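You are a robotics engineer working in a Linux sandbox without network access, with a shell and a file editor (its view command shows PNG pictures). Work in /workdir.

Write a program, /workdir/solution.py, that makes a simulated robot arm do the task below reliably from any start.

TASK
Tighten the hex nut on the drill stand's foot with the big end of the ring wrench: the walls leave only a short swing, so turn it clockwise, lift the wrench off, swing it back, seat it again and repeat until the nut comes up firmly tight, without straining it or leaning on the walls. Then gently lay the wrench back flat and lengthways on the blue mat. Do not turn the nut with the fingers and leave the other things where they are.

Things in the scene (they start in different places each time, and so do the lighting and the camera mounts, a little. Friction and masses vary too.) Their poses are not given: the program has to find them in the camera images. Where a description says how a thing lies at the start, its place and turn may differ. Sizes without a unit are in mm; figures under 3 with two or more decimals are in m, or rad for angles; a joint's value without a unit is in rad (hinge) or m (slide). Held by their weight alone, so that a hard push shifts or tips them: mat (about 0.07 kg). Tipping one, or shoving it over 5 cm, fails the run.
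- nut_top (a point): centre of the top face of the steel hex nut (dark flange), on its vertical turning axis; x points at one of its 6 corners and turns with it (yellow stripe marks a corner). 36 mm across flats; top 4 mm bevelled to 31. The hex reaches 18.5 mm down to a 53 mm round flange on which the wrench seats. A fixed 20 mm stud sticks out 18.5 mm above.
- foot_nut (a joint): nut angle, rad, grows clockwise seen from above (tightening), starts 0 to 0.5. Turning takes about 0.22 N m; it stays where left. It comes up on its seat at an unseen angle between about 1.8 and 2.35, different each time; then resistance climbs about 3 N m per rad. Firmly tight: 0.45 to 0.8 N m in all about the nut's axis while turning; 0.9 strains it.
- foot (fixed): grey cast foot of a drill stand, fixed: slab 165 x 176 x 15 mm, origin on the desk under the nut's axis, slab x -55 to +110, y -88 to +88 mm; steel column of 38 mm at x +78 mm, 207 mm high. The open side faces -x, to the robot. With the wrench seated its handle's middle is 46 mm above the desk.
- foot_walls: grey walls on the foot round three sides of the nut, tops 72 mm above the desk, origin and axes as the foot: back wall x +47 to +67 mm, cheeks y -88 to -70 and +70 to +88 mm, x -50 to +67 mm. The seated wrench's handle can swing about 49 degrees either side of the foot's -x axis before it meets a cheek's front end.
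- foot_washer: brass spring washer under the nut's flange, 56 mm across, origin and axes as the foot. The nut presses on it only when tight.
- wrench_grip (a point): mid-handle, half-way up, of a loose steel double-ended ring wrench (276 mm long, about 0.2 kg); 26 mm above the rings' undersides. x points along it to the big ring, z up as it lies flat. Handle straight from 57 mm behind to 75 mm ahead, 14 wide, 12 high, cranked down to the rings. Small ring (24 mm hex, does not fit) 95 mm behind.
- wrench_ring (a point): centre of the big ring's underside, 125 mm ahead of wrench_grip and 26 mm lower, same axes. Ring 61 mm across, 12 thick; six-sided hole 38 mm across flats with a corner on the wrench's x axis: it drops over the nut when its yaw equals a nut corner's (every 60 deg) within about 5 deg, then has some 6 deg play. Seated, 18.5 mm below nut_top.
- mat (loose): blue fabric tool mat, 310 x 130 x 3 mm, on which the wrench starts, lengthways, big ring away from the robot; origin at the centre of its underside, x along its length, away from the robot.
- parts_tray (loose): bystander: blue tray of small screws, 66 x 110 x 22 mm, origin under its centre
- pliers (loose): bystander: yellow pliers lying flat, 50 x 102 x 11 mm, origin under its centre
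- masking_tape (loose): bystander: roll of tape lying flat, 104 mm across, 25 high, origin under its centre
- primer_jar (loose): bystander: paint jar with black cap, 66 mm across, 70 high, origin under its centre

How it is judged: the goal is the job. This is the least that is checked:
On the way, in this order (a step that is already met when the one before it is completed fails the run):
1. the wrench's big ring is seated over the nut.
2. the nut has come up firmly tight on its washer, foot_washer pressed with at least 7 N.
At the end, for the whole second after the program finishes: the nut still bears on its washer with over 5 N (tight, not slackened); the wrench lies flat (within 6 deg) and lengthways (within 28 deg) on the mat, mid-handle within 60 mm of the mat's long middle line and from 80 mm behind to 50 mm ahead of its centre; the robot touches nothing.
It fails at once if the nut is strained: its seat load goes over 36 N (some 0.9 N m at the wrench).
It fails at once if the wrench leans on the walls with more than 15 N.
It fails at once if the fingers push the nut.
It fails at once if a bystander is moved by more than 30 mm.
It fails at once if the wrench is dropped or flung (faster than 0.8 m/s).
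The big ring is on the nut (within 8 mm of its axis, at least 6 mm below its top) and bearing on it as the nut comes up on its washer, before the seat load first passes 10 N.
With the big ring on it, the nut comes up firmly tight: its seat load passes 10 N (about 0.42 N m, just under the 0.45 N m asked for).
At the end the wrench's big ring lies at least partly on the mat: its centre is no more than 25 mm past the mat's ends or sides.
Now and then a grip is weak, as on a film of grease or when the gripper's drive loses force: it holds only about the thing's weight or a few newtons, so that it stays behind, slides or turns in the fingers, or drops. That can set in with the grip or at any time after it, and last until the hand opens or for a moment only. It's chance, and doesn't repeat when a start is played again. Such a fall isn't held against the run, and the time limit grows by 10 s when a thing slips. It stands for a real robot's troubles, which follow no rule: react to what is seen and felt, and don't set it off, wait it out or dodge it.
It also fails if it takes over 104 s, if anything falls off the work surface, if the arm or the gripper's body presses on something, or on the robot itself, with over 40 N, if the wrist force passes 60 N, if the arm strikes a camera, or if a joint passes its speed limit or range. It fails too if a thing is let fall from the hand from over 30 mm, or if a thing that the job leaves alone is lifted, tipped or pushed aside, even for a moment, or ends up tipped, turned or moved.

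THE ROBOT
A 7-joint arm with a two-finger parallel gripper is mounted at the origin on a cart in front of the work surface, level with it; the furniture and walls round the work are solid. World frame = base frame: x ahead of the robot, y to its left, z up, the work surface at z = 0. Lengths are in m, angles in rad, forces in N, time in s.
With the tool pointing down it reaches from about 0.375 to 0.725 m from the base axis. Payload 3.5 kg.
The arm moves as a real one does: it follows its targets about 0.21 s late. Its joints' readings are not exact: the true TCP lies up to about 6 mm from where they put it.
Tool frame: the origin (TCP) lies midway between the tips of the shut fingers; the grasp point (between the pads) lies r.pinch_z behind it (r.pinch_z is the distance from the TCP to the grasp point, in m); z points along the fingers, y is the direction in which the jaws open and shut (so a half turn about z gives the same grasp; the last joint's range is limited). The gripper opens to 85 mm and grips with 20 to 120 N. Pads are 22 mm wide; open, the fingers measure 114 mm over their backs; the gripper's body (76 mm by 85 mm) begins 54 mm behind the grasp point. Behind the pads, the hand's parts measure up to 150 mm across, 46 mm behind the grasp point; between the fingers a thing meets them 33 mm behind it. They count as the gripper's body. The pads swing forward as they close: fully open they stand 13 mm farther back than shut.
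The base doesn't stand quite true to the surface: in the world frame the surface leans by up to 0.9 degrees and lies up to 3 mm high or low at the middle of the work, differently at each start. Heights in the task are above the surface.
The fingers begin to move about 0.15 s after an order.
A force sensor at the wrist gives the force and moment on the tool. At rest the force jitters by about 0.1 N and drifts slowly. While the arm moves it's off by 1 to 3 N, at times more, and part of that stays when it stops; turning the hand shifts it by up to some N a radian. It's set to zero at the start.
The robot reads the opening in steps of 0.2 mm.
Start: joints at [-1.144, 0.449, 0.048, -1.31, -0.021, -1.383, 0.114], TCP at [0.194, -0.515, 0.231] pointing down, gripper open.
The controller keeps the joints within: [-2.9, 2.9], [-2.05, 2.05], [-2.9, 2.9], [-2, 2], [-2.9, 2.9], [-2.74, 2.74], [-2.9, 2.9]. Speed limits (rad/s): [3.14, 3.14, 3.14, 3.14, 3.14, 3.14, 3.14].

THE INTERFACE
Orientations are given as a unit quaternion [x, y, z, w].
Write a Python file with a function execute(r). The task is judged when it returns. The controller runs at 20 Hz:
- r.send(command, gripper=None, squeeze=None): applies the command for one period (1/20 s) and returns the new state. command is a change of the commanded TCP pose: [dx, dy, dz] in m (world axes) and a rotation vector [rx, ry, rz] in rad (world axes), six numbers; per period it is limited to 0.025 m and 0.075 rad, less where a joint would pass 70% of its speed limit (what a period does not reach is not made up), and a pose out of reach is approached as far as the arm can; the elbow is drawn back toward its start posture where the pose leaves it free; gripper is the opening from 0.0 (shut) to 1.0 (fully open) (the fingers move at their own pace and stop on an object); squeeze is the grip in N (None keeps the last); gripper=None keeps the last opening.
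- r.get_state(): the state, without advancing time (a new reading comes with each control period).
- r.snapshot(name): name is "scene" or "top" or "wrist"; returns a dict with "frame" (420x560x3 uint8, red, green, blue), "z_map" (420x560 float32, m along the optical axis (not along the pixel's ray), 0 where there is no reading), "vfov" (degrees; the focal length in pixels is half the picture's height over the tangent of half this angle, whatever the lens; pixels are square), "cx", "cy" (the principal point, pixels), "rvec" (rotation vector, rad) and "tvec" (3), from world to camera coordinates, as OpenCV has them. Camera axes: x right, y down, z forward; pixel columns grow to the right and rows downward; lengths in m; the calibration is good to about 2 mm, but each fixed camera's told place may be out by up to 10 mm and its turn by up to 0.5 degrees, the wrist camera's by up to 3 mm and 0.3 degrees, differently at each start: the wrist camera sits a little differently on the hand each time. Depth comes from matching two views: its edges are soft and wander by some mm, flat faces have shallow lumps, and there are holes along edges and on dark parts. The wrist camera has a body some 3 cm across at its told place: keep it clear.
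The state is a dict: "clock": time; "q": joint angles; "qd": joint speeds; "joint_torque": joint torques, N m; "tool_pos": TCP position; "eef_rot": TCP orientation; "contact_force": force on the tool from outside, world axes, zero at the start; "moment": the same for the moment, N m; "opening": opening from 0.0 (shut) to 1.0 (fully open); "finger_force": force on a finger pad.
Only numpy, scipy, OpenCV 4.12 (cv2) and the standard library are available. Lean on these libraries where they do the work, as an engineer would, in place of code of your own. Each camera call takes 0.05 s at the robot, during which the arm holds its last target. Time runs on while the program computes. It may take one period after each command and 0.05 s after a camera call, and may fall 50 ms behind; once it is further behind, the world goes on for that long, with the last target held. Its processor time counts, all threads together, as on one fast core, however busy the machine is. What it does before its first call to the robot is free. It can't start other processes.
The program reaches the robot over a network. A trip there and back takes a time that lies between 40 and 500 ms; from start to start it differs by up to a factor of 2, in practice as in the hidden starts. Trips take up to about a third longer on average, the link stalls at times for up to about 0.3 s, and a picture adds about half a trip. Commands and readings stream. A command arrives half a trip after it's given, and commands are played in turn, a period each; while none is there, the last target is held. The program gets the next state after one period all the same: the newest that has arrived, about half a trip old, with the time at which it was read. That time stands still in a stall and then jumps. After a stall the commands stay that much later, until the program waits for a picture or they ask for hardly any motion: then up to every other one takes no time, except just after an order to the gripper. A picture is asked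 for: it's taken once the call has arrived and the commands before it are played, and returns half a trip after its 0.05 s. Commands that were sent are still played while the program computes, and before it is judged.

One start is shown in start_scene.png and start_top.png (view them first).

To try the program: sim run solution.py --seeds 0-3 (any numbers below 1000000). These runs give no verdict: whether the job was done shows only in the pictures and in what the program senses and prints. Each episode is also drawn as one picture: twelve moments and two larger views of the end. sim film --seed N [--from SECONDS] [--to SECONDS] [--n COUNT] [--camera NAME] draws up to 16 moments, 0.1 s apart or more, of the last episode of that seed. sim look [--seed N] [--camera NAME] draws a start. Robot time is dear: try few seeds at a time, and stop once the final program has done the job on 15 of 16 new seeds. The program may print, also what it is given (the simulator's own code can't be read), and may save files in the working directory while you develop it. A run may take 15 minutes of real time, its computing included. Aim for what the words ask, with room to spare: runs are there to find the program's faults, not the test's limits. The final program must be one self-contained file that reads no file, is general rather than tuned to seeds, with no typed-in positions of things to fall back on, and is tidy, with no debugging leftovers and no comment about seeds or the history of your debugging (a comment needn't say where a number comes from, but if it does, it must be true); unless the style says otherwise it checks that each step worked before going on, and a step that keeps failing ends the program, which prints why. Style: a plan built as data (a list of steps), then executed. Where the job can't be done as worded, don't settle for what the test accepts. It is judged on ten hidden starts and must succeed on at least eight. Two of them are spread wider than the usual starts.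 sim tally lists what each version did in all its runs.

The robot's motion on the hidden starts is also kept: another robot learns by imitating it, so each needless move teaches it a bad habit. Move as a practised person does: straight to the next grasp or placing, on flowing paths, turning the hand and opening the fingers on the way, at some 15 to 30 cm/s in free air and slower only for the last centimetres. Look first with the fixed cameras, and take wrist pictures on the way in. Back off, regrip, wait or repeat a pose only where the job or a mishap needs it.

View /workdir/start_scene.png

View /workdir/start_top.png

```bash
cd /workdir; ls -la; sim --help; sim run --help; sim film --help; sim look --help; nproc; python3 -c "import matplotlib; print(matplotlib.__version__)"; python3 -V
```

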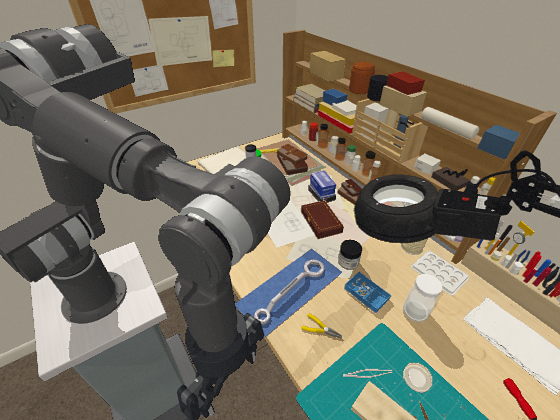

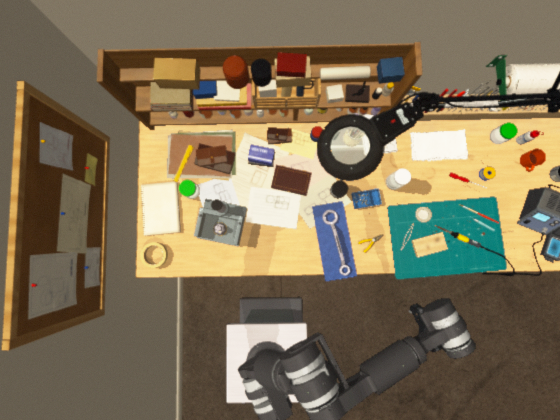

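```text
total 756
drwxr-xr-x  3 agent agent   4096 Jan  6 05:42 .
drwxr-xr-x 23 root  root    4096 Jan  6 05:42 ..
drwxr-xr-x  2 agent agent   4096 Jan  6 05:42 pics
-rw-r--r--  1 agent agent 399750 Jan  1  1970 start_scene.png
-rw-r--r--  1 agent agent 359628 Jan  1  1970 start_top.png
usage: sim [-h] {run,look,film,tally} ...

positional arguments:
  {run,look,film,tally}

options:
  -h, --help            show this help message and exit
usage: sim run [-h] [--seeds SEEDS] [--film] program

positional arguments:
  program

options:
  -h, --help     show this help message and exit
  --seeds SEEDS
  --film
usage: sim film [-h] [--seed SEED] [--from START] [--to STOP] [--n N]
                [--camera CAMERA]

options:
  -h, --help       show this help message and exit
  --seed SEED
  --from START
  --to STOP
  --n N
  --camera CAMERA
usage: sim look [-h] [--seed SEED] [--camera CAMERA]

options:
  -h, --help       show this help message and exit
  --seed SEED
  --camera CAMERA
4
Python 3.13.15
Traceback (most recent call last):
  File "<string>", line 1, in <module>
    import matplotlib; print(matplotlib.__version__)
    ^^^^^^^^^^^^^^^^^
ModuleNotFoundError: No module named 'matplotlib'
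```

```bash
cd /workdir; mkdir -p d; cat > probe.py <<'E'
import numpy as np, pickle, time
def execute(r):
    s=r.get_state(); print(s, r.pinch_z, [a for a in dir(r) if not a.startswith('_')])
    out={'s':s}
    for n in ('top','scene','wrist'):
        out[n]=r.snapshot(n); print(n,{k:v for k,v in out[n].items() if k not in('frame','z_map')}, r.get_state()['clock'])
    import os
    k=len([f for f in os.listdir('d') if f.startswith('p0')])
    pickle.dump(out,open(f'd/p0_{k}.pkl','wb'))
E
sim run probe.py --seeds 0-1; ls d pics; for s in 2 3 4 5; do sim look --seed $s --camera top; done
```

```text
seed 0: ran (2.02 s)
  peaks (forces smoothed over 0.04 s; joint_speed as a share of its limit): {'wrist_N': 0.04, 'joint_speed': 0.0}
  printed:
    {'clock': 0.0, 'q': array([-1.14162079,  0.45126571,  0.05045382, -1.3099746 , -0.02105129,
           -1.38540365,  0.11443917]), 'qd': array([-0.0024781 , -0.00075666, -0.00165767,  0.00068409,  0.00112724,
            0.00278349,  0.00019917]), 'joint_torque': array([ -0.33250201, -32.18100119,  -2.19863663,  17.72849223,
            -1.66064259,  -0.0851678 ,   0.07039268]), 'tool_pos': array([ 0.19609248, -0.51323584,  0.22984142]), 'eef_rot': array([ 0.82344259, -0.56739474, -0.00167819, -0.00164191]), 'contact_force': array([0., 0., 0.]), 'moment': array([-0.00333878, -0.00215965, -0.00502206]), 'finger_force': 0.0, 'opening': 1.0006440281030444} 0.0187 ['Unreachable', 'get_state', 'pinch_z', 'send', 'snapshot']
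    top {'vfov': 57.81308337126062, 'cx': 276.27506196464543, 'cy': 208.74336664234082, 'rvec': array([ 2.16582923, -2.16698529,  0.10161214]), 'tvec': array([-0.03711341,  0.62708876,  1.47427822])} 0.175
    scene {'vfov': 66.492228038368, 'cx': 281.6202706749094, 'cy': 209.4577196208599, 'rvec': array([ 2.18666918, -0.67569191,  0.26825341]), 'tvec': array([-0.53215188,  0.23573289,  0.9165478 ])} 0.4333
    wrist {'vfov': 54.730984837553834, 'cx': 277.72707768702503, 'cy': 212.23686536267184, 'rvec': array([-0.55517954,  3.00308793,  0.46168897]), 'tvec': array([0.01886489, 0.48491346, 0.54266938])} 0.6583
seed 1: ran (2.0 s)
  peaks (forces smoothed over 0.04 s; joint_speed as a share of its limit): {'wrist_N': 0.03, 'joint_speed': 0.0}
  printed:
    {'clock': 0.0, 'q': array([-1.14560281,  0.44894284,  0.05051161, -1.31237187, -0.01760038,
           -1.38379439,  0.11448375]), 'qd': array([-0.00156366, -0.00040862,  0.00202117,  0.00128682,  0.00116721,
            0.00151415,  0.00065577]), 'joint_torque': array([  0.31291046, -39.82209835,  -1.84842964,  14.13788286,
            -1.15683389,  -0.06747671,   0.07041912]), 'tool_pos': array([ 0.19487354, -0.51313207,  0.23005332]), 'eef_rot': array([ 8.22143157e-01, -5.69274148e-01, -2.18844876e-04, -2.74320117e-03]), 'contact_force': array([0., 0., 0.]), 'moment': array([ 0.00495582, -0.01133868,  0.00335466]), 'finger_force': 0.0, 'opening': 1.0006440281030444} 0.0187 ['Unreachable', 'get_state', 'pinch_z', 'send', 'snapshot']
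    top {'vfov': 57.81308337126062, 'cx': 276.27506196464543, 'cy': 208.74336664234082, 'rvec': array([ 2.16788363, -2.20950219,  0.07667836]), 'tvec': array([-0.03737936,  0.59045024,  1.48430879])} 0.1583
    scene {'vfov': 66.492228038368, 'cx': 281.6202706749094, 'cy': 209.4577196208599, 'rvec': array([ 2.2018341 , -0.66405797,  0.28663346]), 'tvec': array([-0.55369822,  0.24824753,  0.89002016])} 0.3917
    wrist {'vfov': 54.730984837553834, 'cx': 277.72707768702503, 'cy': 212.23686536267184, 'rvec': array([-0.54986182,  3.00857021,  0.4618466 ]), 'tvec': array([0.02117457, 0.48473615, 0.54218264])} 0.6417
2 run
d:
p0_0.pkl
p0_1.pkl

pics:
picture: /workdir/pics/look_1.png
picture: /workdir/pics/look_2.png
picture: /workdir/pics/look_3.png
picture: /workdir/pics/look_4.png
```

```bash
cd /workdir; cat > u.py <<'E'
import numpy as np, cv2, pickle
from scipy.spatial.transform import Rotation as R
def cloud(s):
    z=s['z_map']; h,w=z.shape; f=h/2/np.tan(np.radians(s['vfov'])/2)
    v,u=np.mgrid[:h,:w]
    P=np.stack([(u-s['cx'])/f*z,(v-s['cy'])/f*z,z],-1)
    Rm=R.from_rotvec(s['rvec']).as_matrix()
    W=(P-s['tvec'])@Rm
    W[z==0]=np.nan
    return W
def hm(W,lo,hi):
    z=np.nan_to_num(W[...,2],nan=lo); c=cv2.applyColorMap((np.clip((z-lo)/(hi-lo),0,1)*255).astype('u1'),cv2.COLORMAP_TURBO); c[np.isnan(W[...,2])]=0; return c
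E
python3 -c "
from u import *
rows=[]
for k in (0,1):
  d=pickle.load(open(f'd/p0_{k}.pkl','rb')); s=d['top']; W=cloud(s)
  for n in ('top','scene','wrist'):
    t=d[n]; Rm=R.from_rotvec(t['rvec']).as_matrix(); c=-Rm.T@t['tvec']; print(n,c)
  Rt=R.from_quat(d['s']['eef_rot']).as_matrix(); print(Rt.T@(c-d['s']['tool_pos']), Rt.T@Rm.T, Rt)
  a=s['frame'][130:300,150:410,::-1]; b=hm(W,-0.01,0.09)[130:300,150:410]
  rows.append(cv2.resize(np.hstack([a,b]),None,fx=3.5,fy=3.5,interpolation=cv2.INTER_NEAREST))
cv2.imwrite('d/a.png',np.vstack(rows))
cv2.imwrite('d/b.png',np.vstack([np.hstack([cv2.imread(f'pics/look_{i}.png') for i in p]) for p in ((1,2),(3,4))]))
cv2.imwrite('d/c.png',np.hstack([d['wrist']['frame'][...,::-1],d['scene']['frame'][...,::-1],hm(cloud(d['scene']),-.01,.09)]))
"
```

View /workdir/d/a.png

View /workdir/d/b.png

View /workdir/d/c.png

```text
top [ 0.4889774  -0.04307624  1.52060739]
scene [ 0.19132195 -0.73653962  0.76239736]
wrist [ 0.23817995 -0.57776512  0.37260878]
[ 0.07524066 -0.01840407 -0.14274126] [[ 0.00110672 -0.95530861 -0.29560824]
 [ 0.99999807  0.00153713 -0.00122363]
 [ 0.00162333 -0.29560632  0.95530847]] [[ 0.35185379 -0.93605089  0.00276342]
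 [-0.93604849 -0.35183884  0.00475977]
 [-0.00348311 -0.00426144 -0.99998485]]
top [ 0.47566935 -0.04791371  1.52956103]
scene [ 0.16418312 -0.76304173  0.75473619]
wrist [ 0.24020888 -0.57767763  0.37225698]
[ 0.07526805 -0.01838891 -0.1427507 ] [[ 0.00115564 -0.95532302 -0.29556149]
 [ 0.99999826  0.00153768 -0.00106017]
 [ 0.00146728 -0.29555975  0.95532313]] [[ 3.56120784e-01 -9.34439498e-01 -9.00574999e-04]
 [-9.34428477e-01 -3.56121025e-01  4.60842710e-03]
 [-4.62701000e-03 -7.99633748e-04 -9.99988976e-01]]
```

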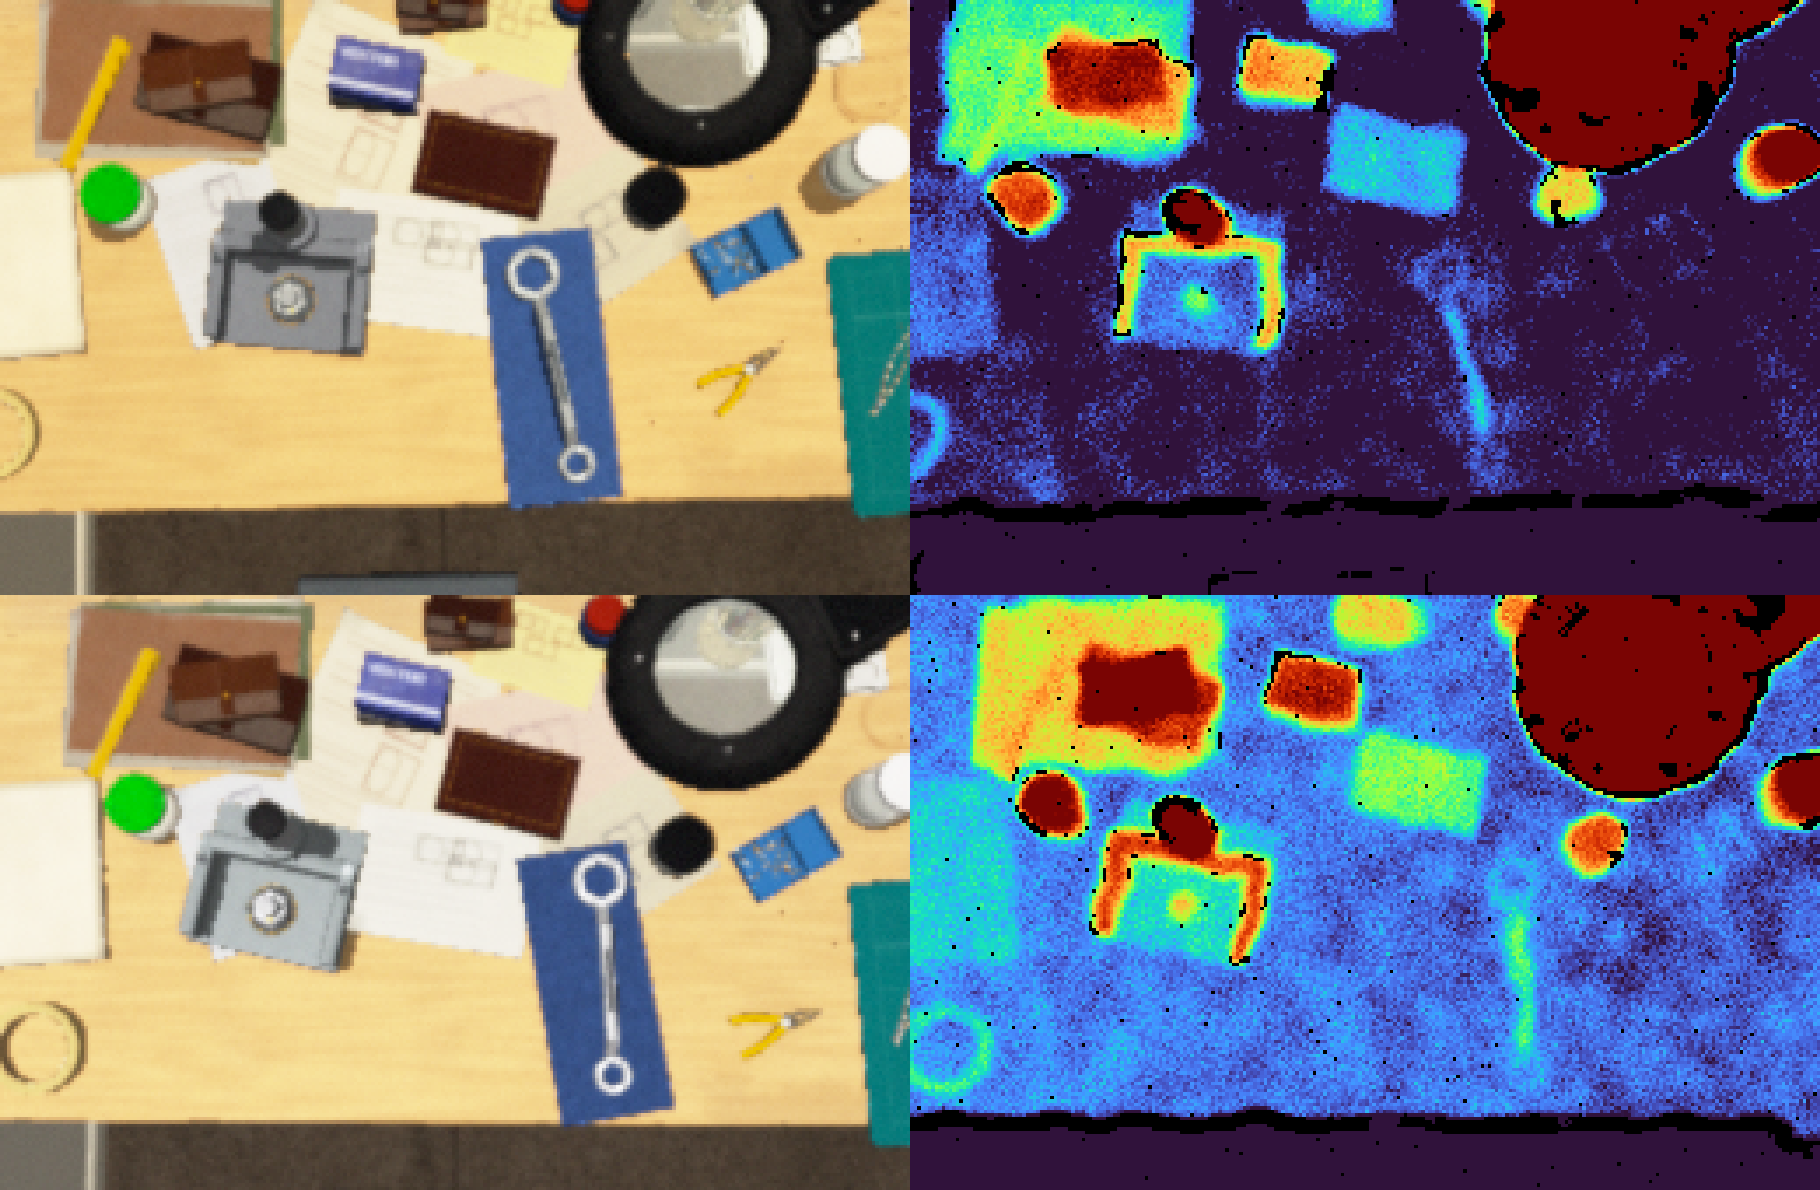

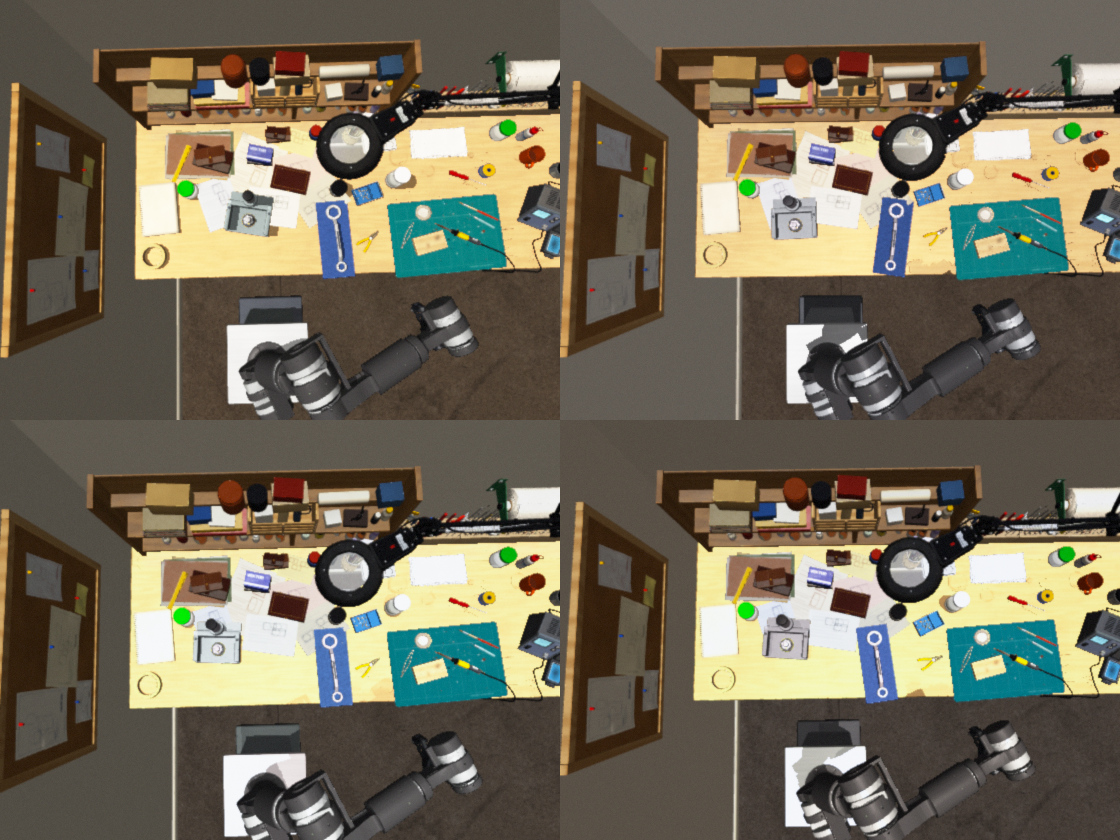

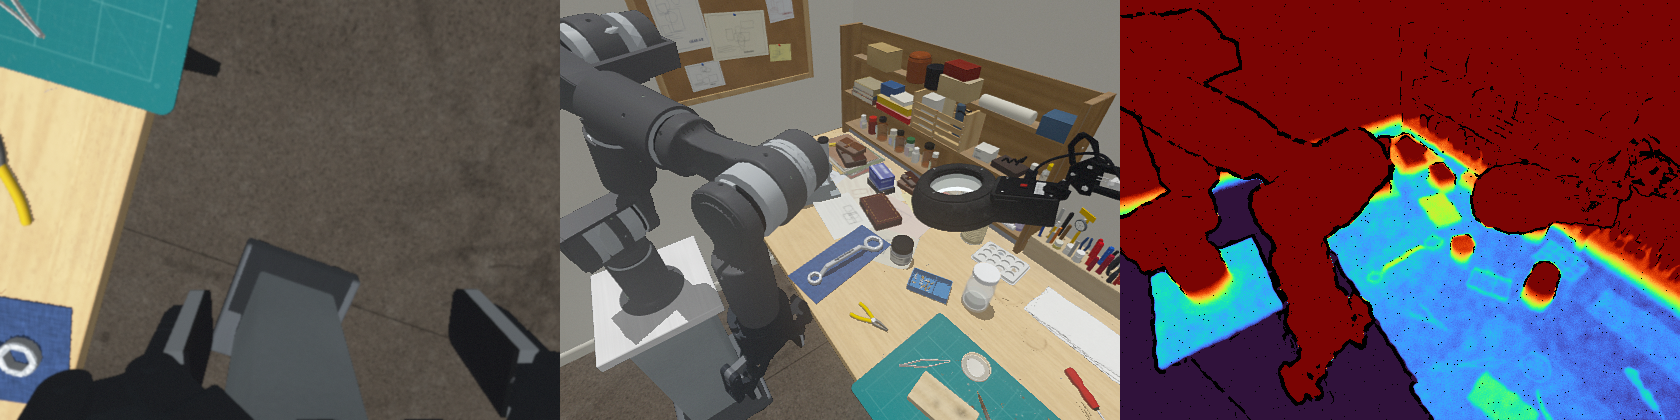

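```bash
cd /workdir; cat > t1.py <<'E'
from u import *
for k in (0,1):
  d=pickle.load(open(f'd/p0_{k}.pkl','rb')); s=d['top']; W=cloud(s)
  L=W[105:185,310:392].reshape(-1,3); L=L[L[:,2]>0.15]; print('lamp',np.percentile(L,[0.5,50,99.5],axis=0))
  hsv=cv2.cvtColor(s['frame'],cv2.COLOR_RGB2HSV)
  for nm,p in dict(mat=(260,325),tray=(200,368),nut=(215,233),desk=(260,250),edge=(272,250),jar=(187,338)).items(): print(nm,W[p].round(3),hsv[p])
E
python3 t1.py
```

```text
lamp [[ 0.69896862 -0.44485577  0.1545608 ]
 [ 0.81730241 -0.3196347   0.20463592]
 [ 0.92492225 -0.20258371  0.25545229]]
mat [ 0.382 -0.24  -0.013] [109 123 153]
tray [ 0.62 -0.42 -0.01] [104 182 184]
nut [0.567 0.121 0.038] [ 20  12 187]
desk [ 0.388  0.06  -0.009] [ 22 116 244]
edge [ 0.339  0.062 -0.032] [ 21 124 242]
jar [ 0.668 -0.291  0.047] [150  13  20]
lamp [[ 0.70276827 -0.44755386  0.15508923]
 [ 0.82738414 -0.32583393  0.2196571 ]
 [ 0.98049114 -0.16762108  0.26484422]]
mat [ 0.425 -0.229  0.017] [150   5 158]
tray [ 0.665 -0.407  0.004] [105 178 178]
nut [0.603 0.134 0.025] [ 27  18 155]
desk [0.425 0.067 0.003] [ 21 108 243]
edge [0.378 0.067 0.006] [ 22 103 246]
jar [ 0.719 -0.288 -0.003] [ 24  35 231]
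```

```bash
cd /workdir; cat > probe2.py <<'E'
import numpy as np, cv2, pickle, os
from scipy.spatial.transform import Rotation as R
def cloud(s):
    z=s['z_map']; h,w=z.shape; f=h/2/np.tan(np.radians(s['vfov'])/2)
    v,u=np.mgrid[:h,:w]
    D=np.stack([(u-s['cx'])/f,(v-s['cy'])/f,np.ones((h,w))],-1)
    Rm=R.from_rotvec(s['rvec']).as_matrix(); c=-Rm.T@s['tvec']; D=D@Rm
    W=c+D*z[...,None]; W[z==0]=np.nan
    return W,D,c
def coarse(s):
    W,D,c=cloud(s)
    G=c+D*(-c[2]/D[...,2:])
    m=(np.abs(W[...,2])<0.025)&(G[...,0]>0.38)&(G[...,0]<0.7)&(np.abs(G[...,1])<0.55)
    A=np.c_[W[m][:,:2],np.ones(m.sum())]; z=W[m][:,2]; k=np.ones(len(z),bool)
    for i in range(4):
        p=np.linalg.lstsq(A[k],z[k],rcond=None)[0]; k=np.abs(A@p-z)<0.007
    H=W[...,2]-(W[...,:2]@p[:2]+p[2])
    hsv=cv2.cvtColor(s['frame'],cv2.COLOR_RGB2HSV)
    blue=((hsv[...,0]>100)&(hsv[...,0]<125)&(hsv[...,1]>80)&~(np.abs(H)>0.04)).astype('u1')
    n,l,st,_=cv2.connectedComponentsWithStats(cv2.morphologyEx(blue,cv2.MORPH_CLOSE,np.ones((3,3))))
    b=1+np.argmax(st[1:,4]); hull=cv2.convexHull(cv2.findNonZero((l==b).astype('u1')))
    inside=cv2.erode(cv2.fillConvexPoly(np.zeros_like(blue),hull,1),np.ones((3,3)))>0
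    P=G[inside&(blue==0)][:,:2]; mu=P.mean(0); ax=np.linalg.svd(P-mu,full_matrices=False)[2][0]; ax*=np.sign(ax[0])
    t=(P-mu)@ax; g=mu+ax*((t.min()+t.max())/2-0.0175)
    # foot
    P=W[(H>0.045)&(H<0.09)&(W[...,0]>.35)&(W[...,0]<.8)&(np.abs(W[...,1])<.5)][:,:2]
    img=np.zeros((150,334),'f4'); ij=((P-[.35,-.5])/.003).astype(int); img[ij[:,0],ij[:,1]]=1; img=cv2.dilate(img,np.ones((2,2)))
    best=None
    gx,gy=np.mgrid[-42:43,-42:43]*.003
    for a in np.radians(np.arange(-40,41,2)):
        x=gx*np.cos(a)+gy*np.sin(a); y=-gx*np.sin(a)+gy*np.cos(a)
        T=((x>-.05)&(x<.067)&(np.abs(y)<.088)&((x>.047)|(np.abs(y)>.07))).astype('f4')
        r=cv2.matchTemplate(img,T,cv2.TM_CCOEFF_NORMED); _,v,_,loc=cv2.minMaxLoc(r)
        if best is None or v>best[0]: best=(v,np.array([.35+(loc[1]+42)*.003,-.5+(loc[0]+42)*.003]),a)
    return g,np.arctan2(ax[1],ax[0]),best
def down(y): return R.from_euler('z',y)*R.from_euler('x',np.pi)
def execute(r):
    out={'log':[],'pics':[]}; s=r.get_state(); out['top']=r.snapshot('top')
    g,wy,(sc,nut,fy)=coarse(out['top']); print(g,wy,sc,nut,fy)
    C={'p':s['tool_pos'].copy(),'R':R.from_quat(s['eef_rot']),'tag':''}
    def send(p,Rn,**k):
        st=r.send(np.r_[p-C['p'],(Rn*C['R'].inv()).as_rotvec()],**k); C['p']=np.array(p); C['R']=Rn
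        out['log'].append(dict(st,cp=C['p'],cq=Rn.as_quat(),tag=C['tag'])); return st
    def move(p,y,T,**k):
        p0=C['p'].copy(); R0=C['R']; rv=(down(y)*R0.inv()).as_rotvec(); n=int(T*20)
        for i in range(1,n+1):
            u=i/n; u=u**3*(10-15*u+6*u*u); send(p0+(np.array(p)-p0)*u,R.from_rotvec(rv*u)*R0,**k)
    def wait(n,**k):
        for i in range(n): send(C['p'],C['R'],**k)
    def pic(t):
        a=r.snapshot('wrist'); out['pics'].append((t,a,r.get_state())); return a
    d=lambda y:np.array([np.cos(y),np.sin(y)])
    g=g+0.025*d(wy)
    move([*g,.16],wy,2.2,gripper=0.6); pic('moving'); wait(10); a=pic('high')
    W,D,c=cloud(a); H=W[...,2]
    rel=W[...,:2]-g; m=(H>0.02)&(H<0.045)&(np.abs(rel@d(wy+np.pi/2))<.04)&(np.abs(rel@d(wy)+.02)<.045)
    P=W[m]; mu=P[:,:2].mean(0); ax=np.linalg.svd(P[:,:2]-mu,full_matrices=False)[2][0]; ax*=np.sign(ax[0]); wy=np.arctan2(ax[1],ax[0]); g=mu+ax*((g-mu)@ax); top=np.percentile(P[:,2],80); print(g,wy,top,m.sum())
    move([*g,.09],wy,.8); wait(8); pic('mid')
    move([*g,top-.006-.013],wy,.8); wait(8); pic('low')
    C['tag']='close'; wait(20,gripper=0,squeeze=100); pic('gripped')
    C['tag']='lift'; move([*g,.11],wy,1); wait(10); pic('lifted')
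    C['tag']='carry'
    y=fy+0.6
    move([*(nut-.1*d(y)+[.02,-.08]),.12],y,1.8); wait(8); pic('side')
    move([*(nut-.1*d(y)),.10],y,1.0); wait(8); pic('over')
    C['tag']='arc'
    for i in range(1,81):
        u=i/80; yy=y-1.2*u; send(np.r_[nut-.1*d(yy),.10],down(yy))
    wait(10); pic('over2')
    move([*g,.11],wy,2); move([*g,top-.018],wy,1.2); wait(10); wait(15,gripper=0.5); move([*g,.11],wy,1)
    k=len([f for f in os.listdir('d') if f.startswith('p2')])
    pickle.dump(out,open(f'd/p2_{k}.pkl','wb'))
E
python3 -c "
from probe2 import *
for k in (0,1): print(coarse(pickle.load(open(f'd/p0_{k}.pkl','rb'))['top']))"; sim run probe2.py --seeds 0-1
```

```text
(array([ 0.46630736, -0.1763305 ]), np.float64(0.19133874416811816), (0.7849904298782349, array([0.569, 0.124]), np.float64(-0.06981317007977318)))
(array([ 0.49608661, -0.22502514]), np.float64(0.05750070272468839), (0.7261776924133301, array([0.587, 0.154]), np.float64(-0.20943951023931956)))
seed 0: ran (25.22 s)
  peaks (forces smoothed over 0.04 s; joint_speed as a share of its limit): {'wrist_N': 5.99, 'joint_speed': 0.49}
  printed:
    [ 0.49608661 -0.22502514] 0.05750070272468839 0.7261776924133301 [0.587 0.154] -0.20943951023931956
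    [ 0.52070175 -0.21778148] 0.059090992046305586 0.03551539764679508 2298
seed 1: ran (24.95 s)
  peaks (forces smoothed over 0.04 s; joint_speed as a share of its limit): {'wrist_N': 6.38, 'joint_speed': 0.46}
  printed:
    [ 0.46630736 -0.1763305 ] 0.19133874416811816 0.7849904298782349 [0.569 0.124] -0.06981317007977318
    [ 0.49239489 -0.17975673] 0.18651869079598987 0.03459916864595293 2340
seed 0 drawn, picture: /workdir/pics/film_4_0.png
seed 1 drawn, picture: /workdir/pics/film_4_1.png
2 run
```

```bash
cd /workdir; ls d; cat > t2.py <<'E'
from u import *
import sys
d=pickle.load(open(sys.argv[1],'rb'))
ims=[]
for t,a,s in d['pics']:
    W=cloud(a); im=a['frame'][...,::-1].copy(); cv2.putText(im,t,(5,20),0,.7,(0,0,255),2); ims.append(np.hstack([im,hm(W,-.01,.09 if t in('high','moving','mid','low','gripped') else .12)]))
    Rm=R.from_rotvec(a['rvec']).as_matrix(); c=-Rm.T@a['tvec'];Rt=R.from_quat(s['eef_rot']).as_matrix(); print(t,(Rt.T@(c-s['tool_pos'])).round(4), s['opening'],s['finger_force'])
ims=ims[1:]
cv2.imwrite('d/a.png',np.vstack(ims[:4])); cv2.imwrite('d/b.png',np.vstack(ims[4:]))
E
python3 t2.py d/p2_0.pkl
```

View /workdir/d/a.png

View /workdir/d/b.png

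View /workdir/pics/film_4_0.png

```text
a.png
b.png
c.png
p0_0.pkl
p0_1.pkl
p2_0.pkl
p2_1.pkl
moving [ 0.0732 -0.0166 -0.1435] 0.6003864168618267 0.0
high [ 0.0752 -0.0184 -0.1427] 0.6003864168618267 0.0
mid [ 0.0757 -0.0182 -0.1434] 0.6003864168618267 0.0
low [ 0.0756 -0.0183 -0.1432] 0.6003864168618267 0.0
gripped [ 0.0752 -0.0184 -0.1427] 0.13094847775175644 101.15621209144592
lifted [ 0.0752 -0.0184 -0.1425] 0.13094847775175644 100.14904260635376
side [ 0.0751 -0.0184 -0.1431] 0.13094847775175644 100.14719724655151
over [ 0.0756 -0.0183 -0.1431] 0.13094847775175644 100.15758991241455
over2 [ 0.075  -0.0181 -0.143 ] 0.13094847775175644 100.17345428466797
```

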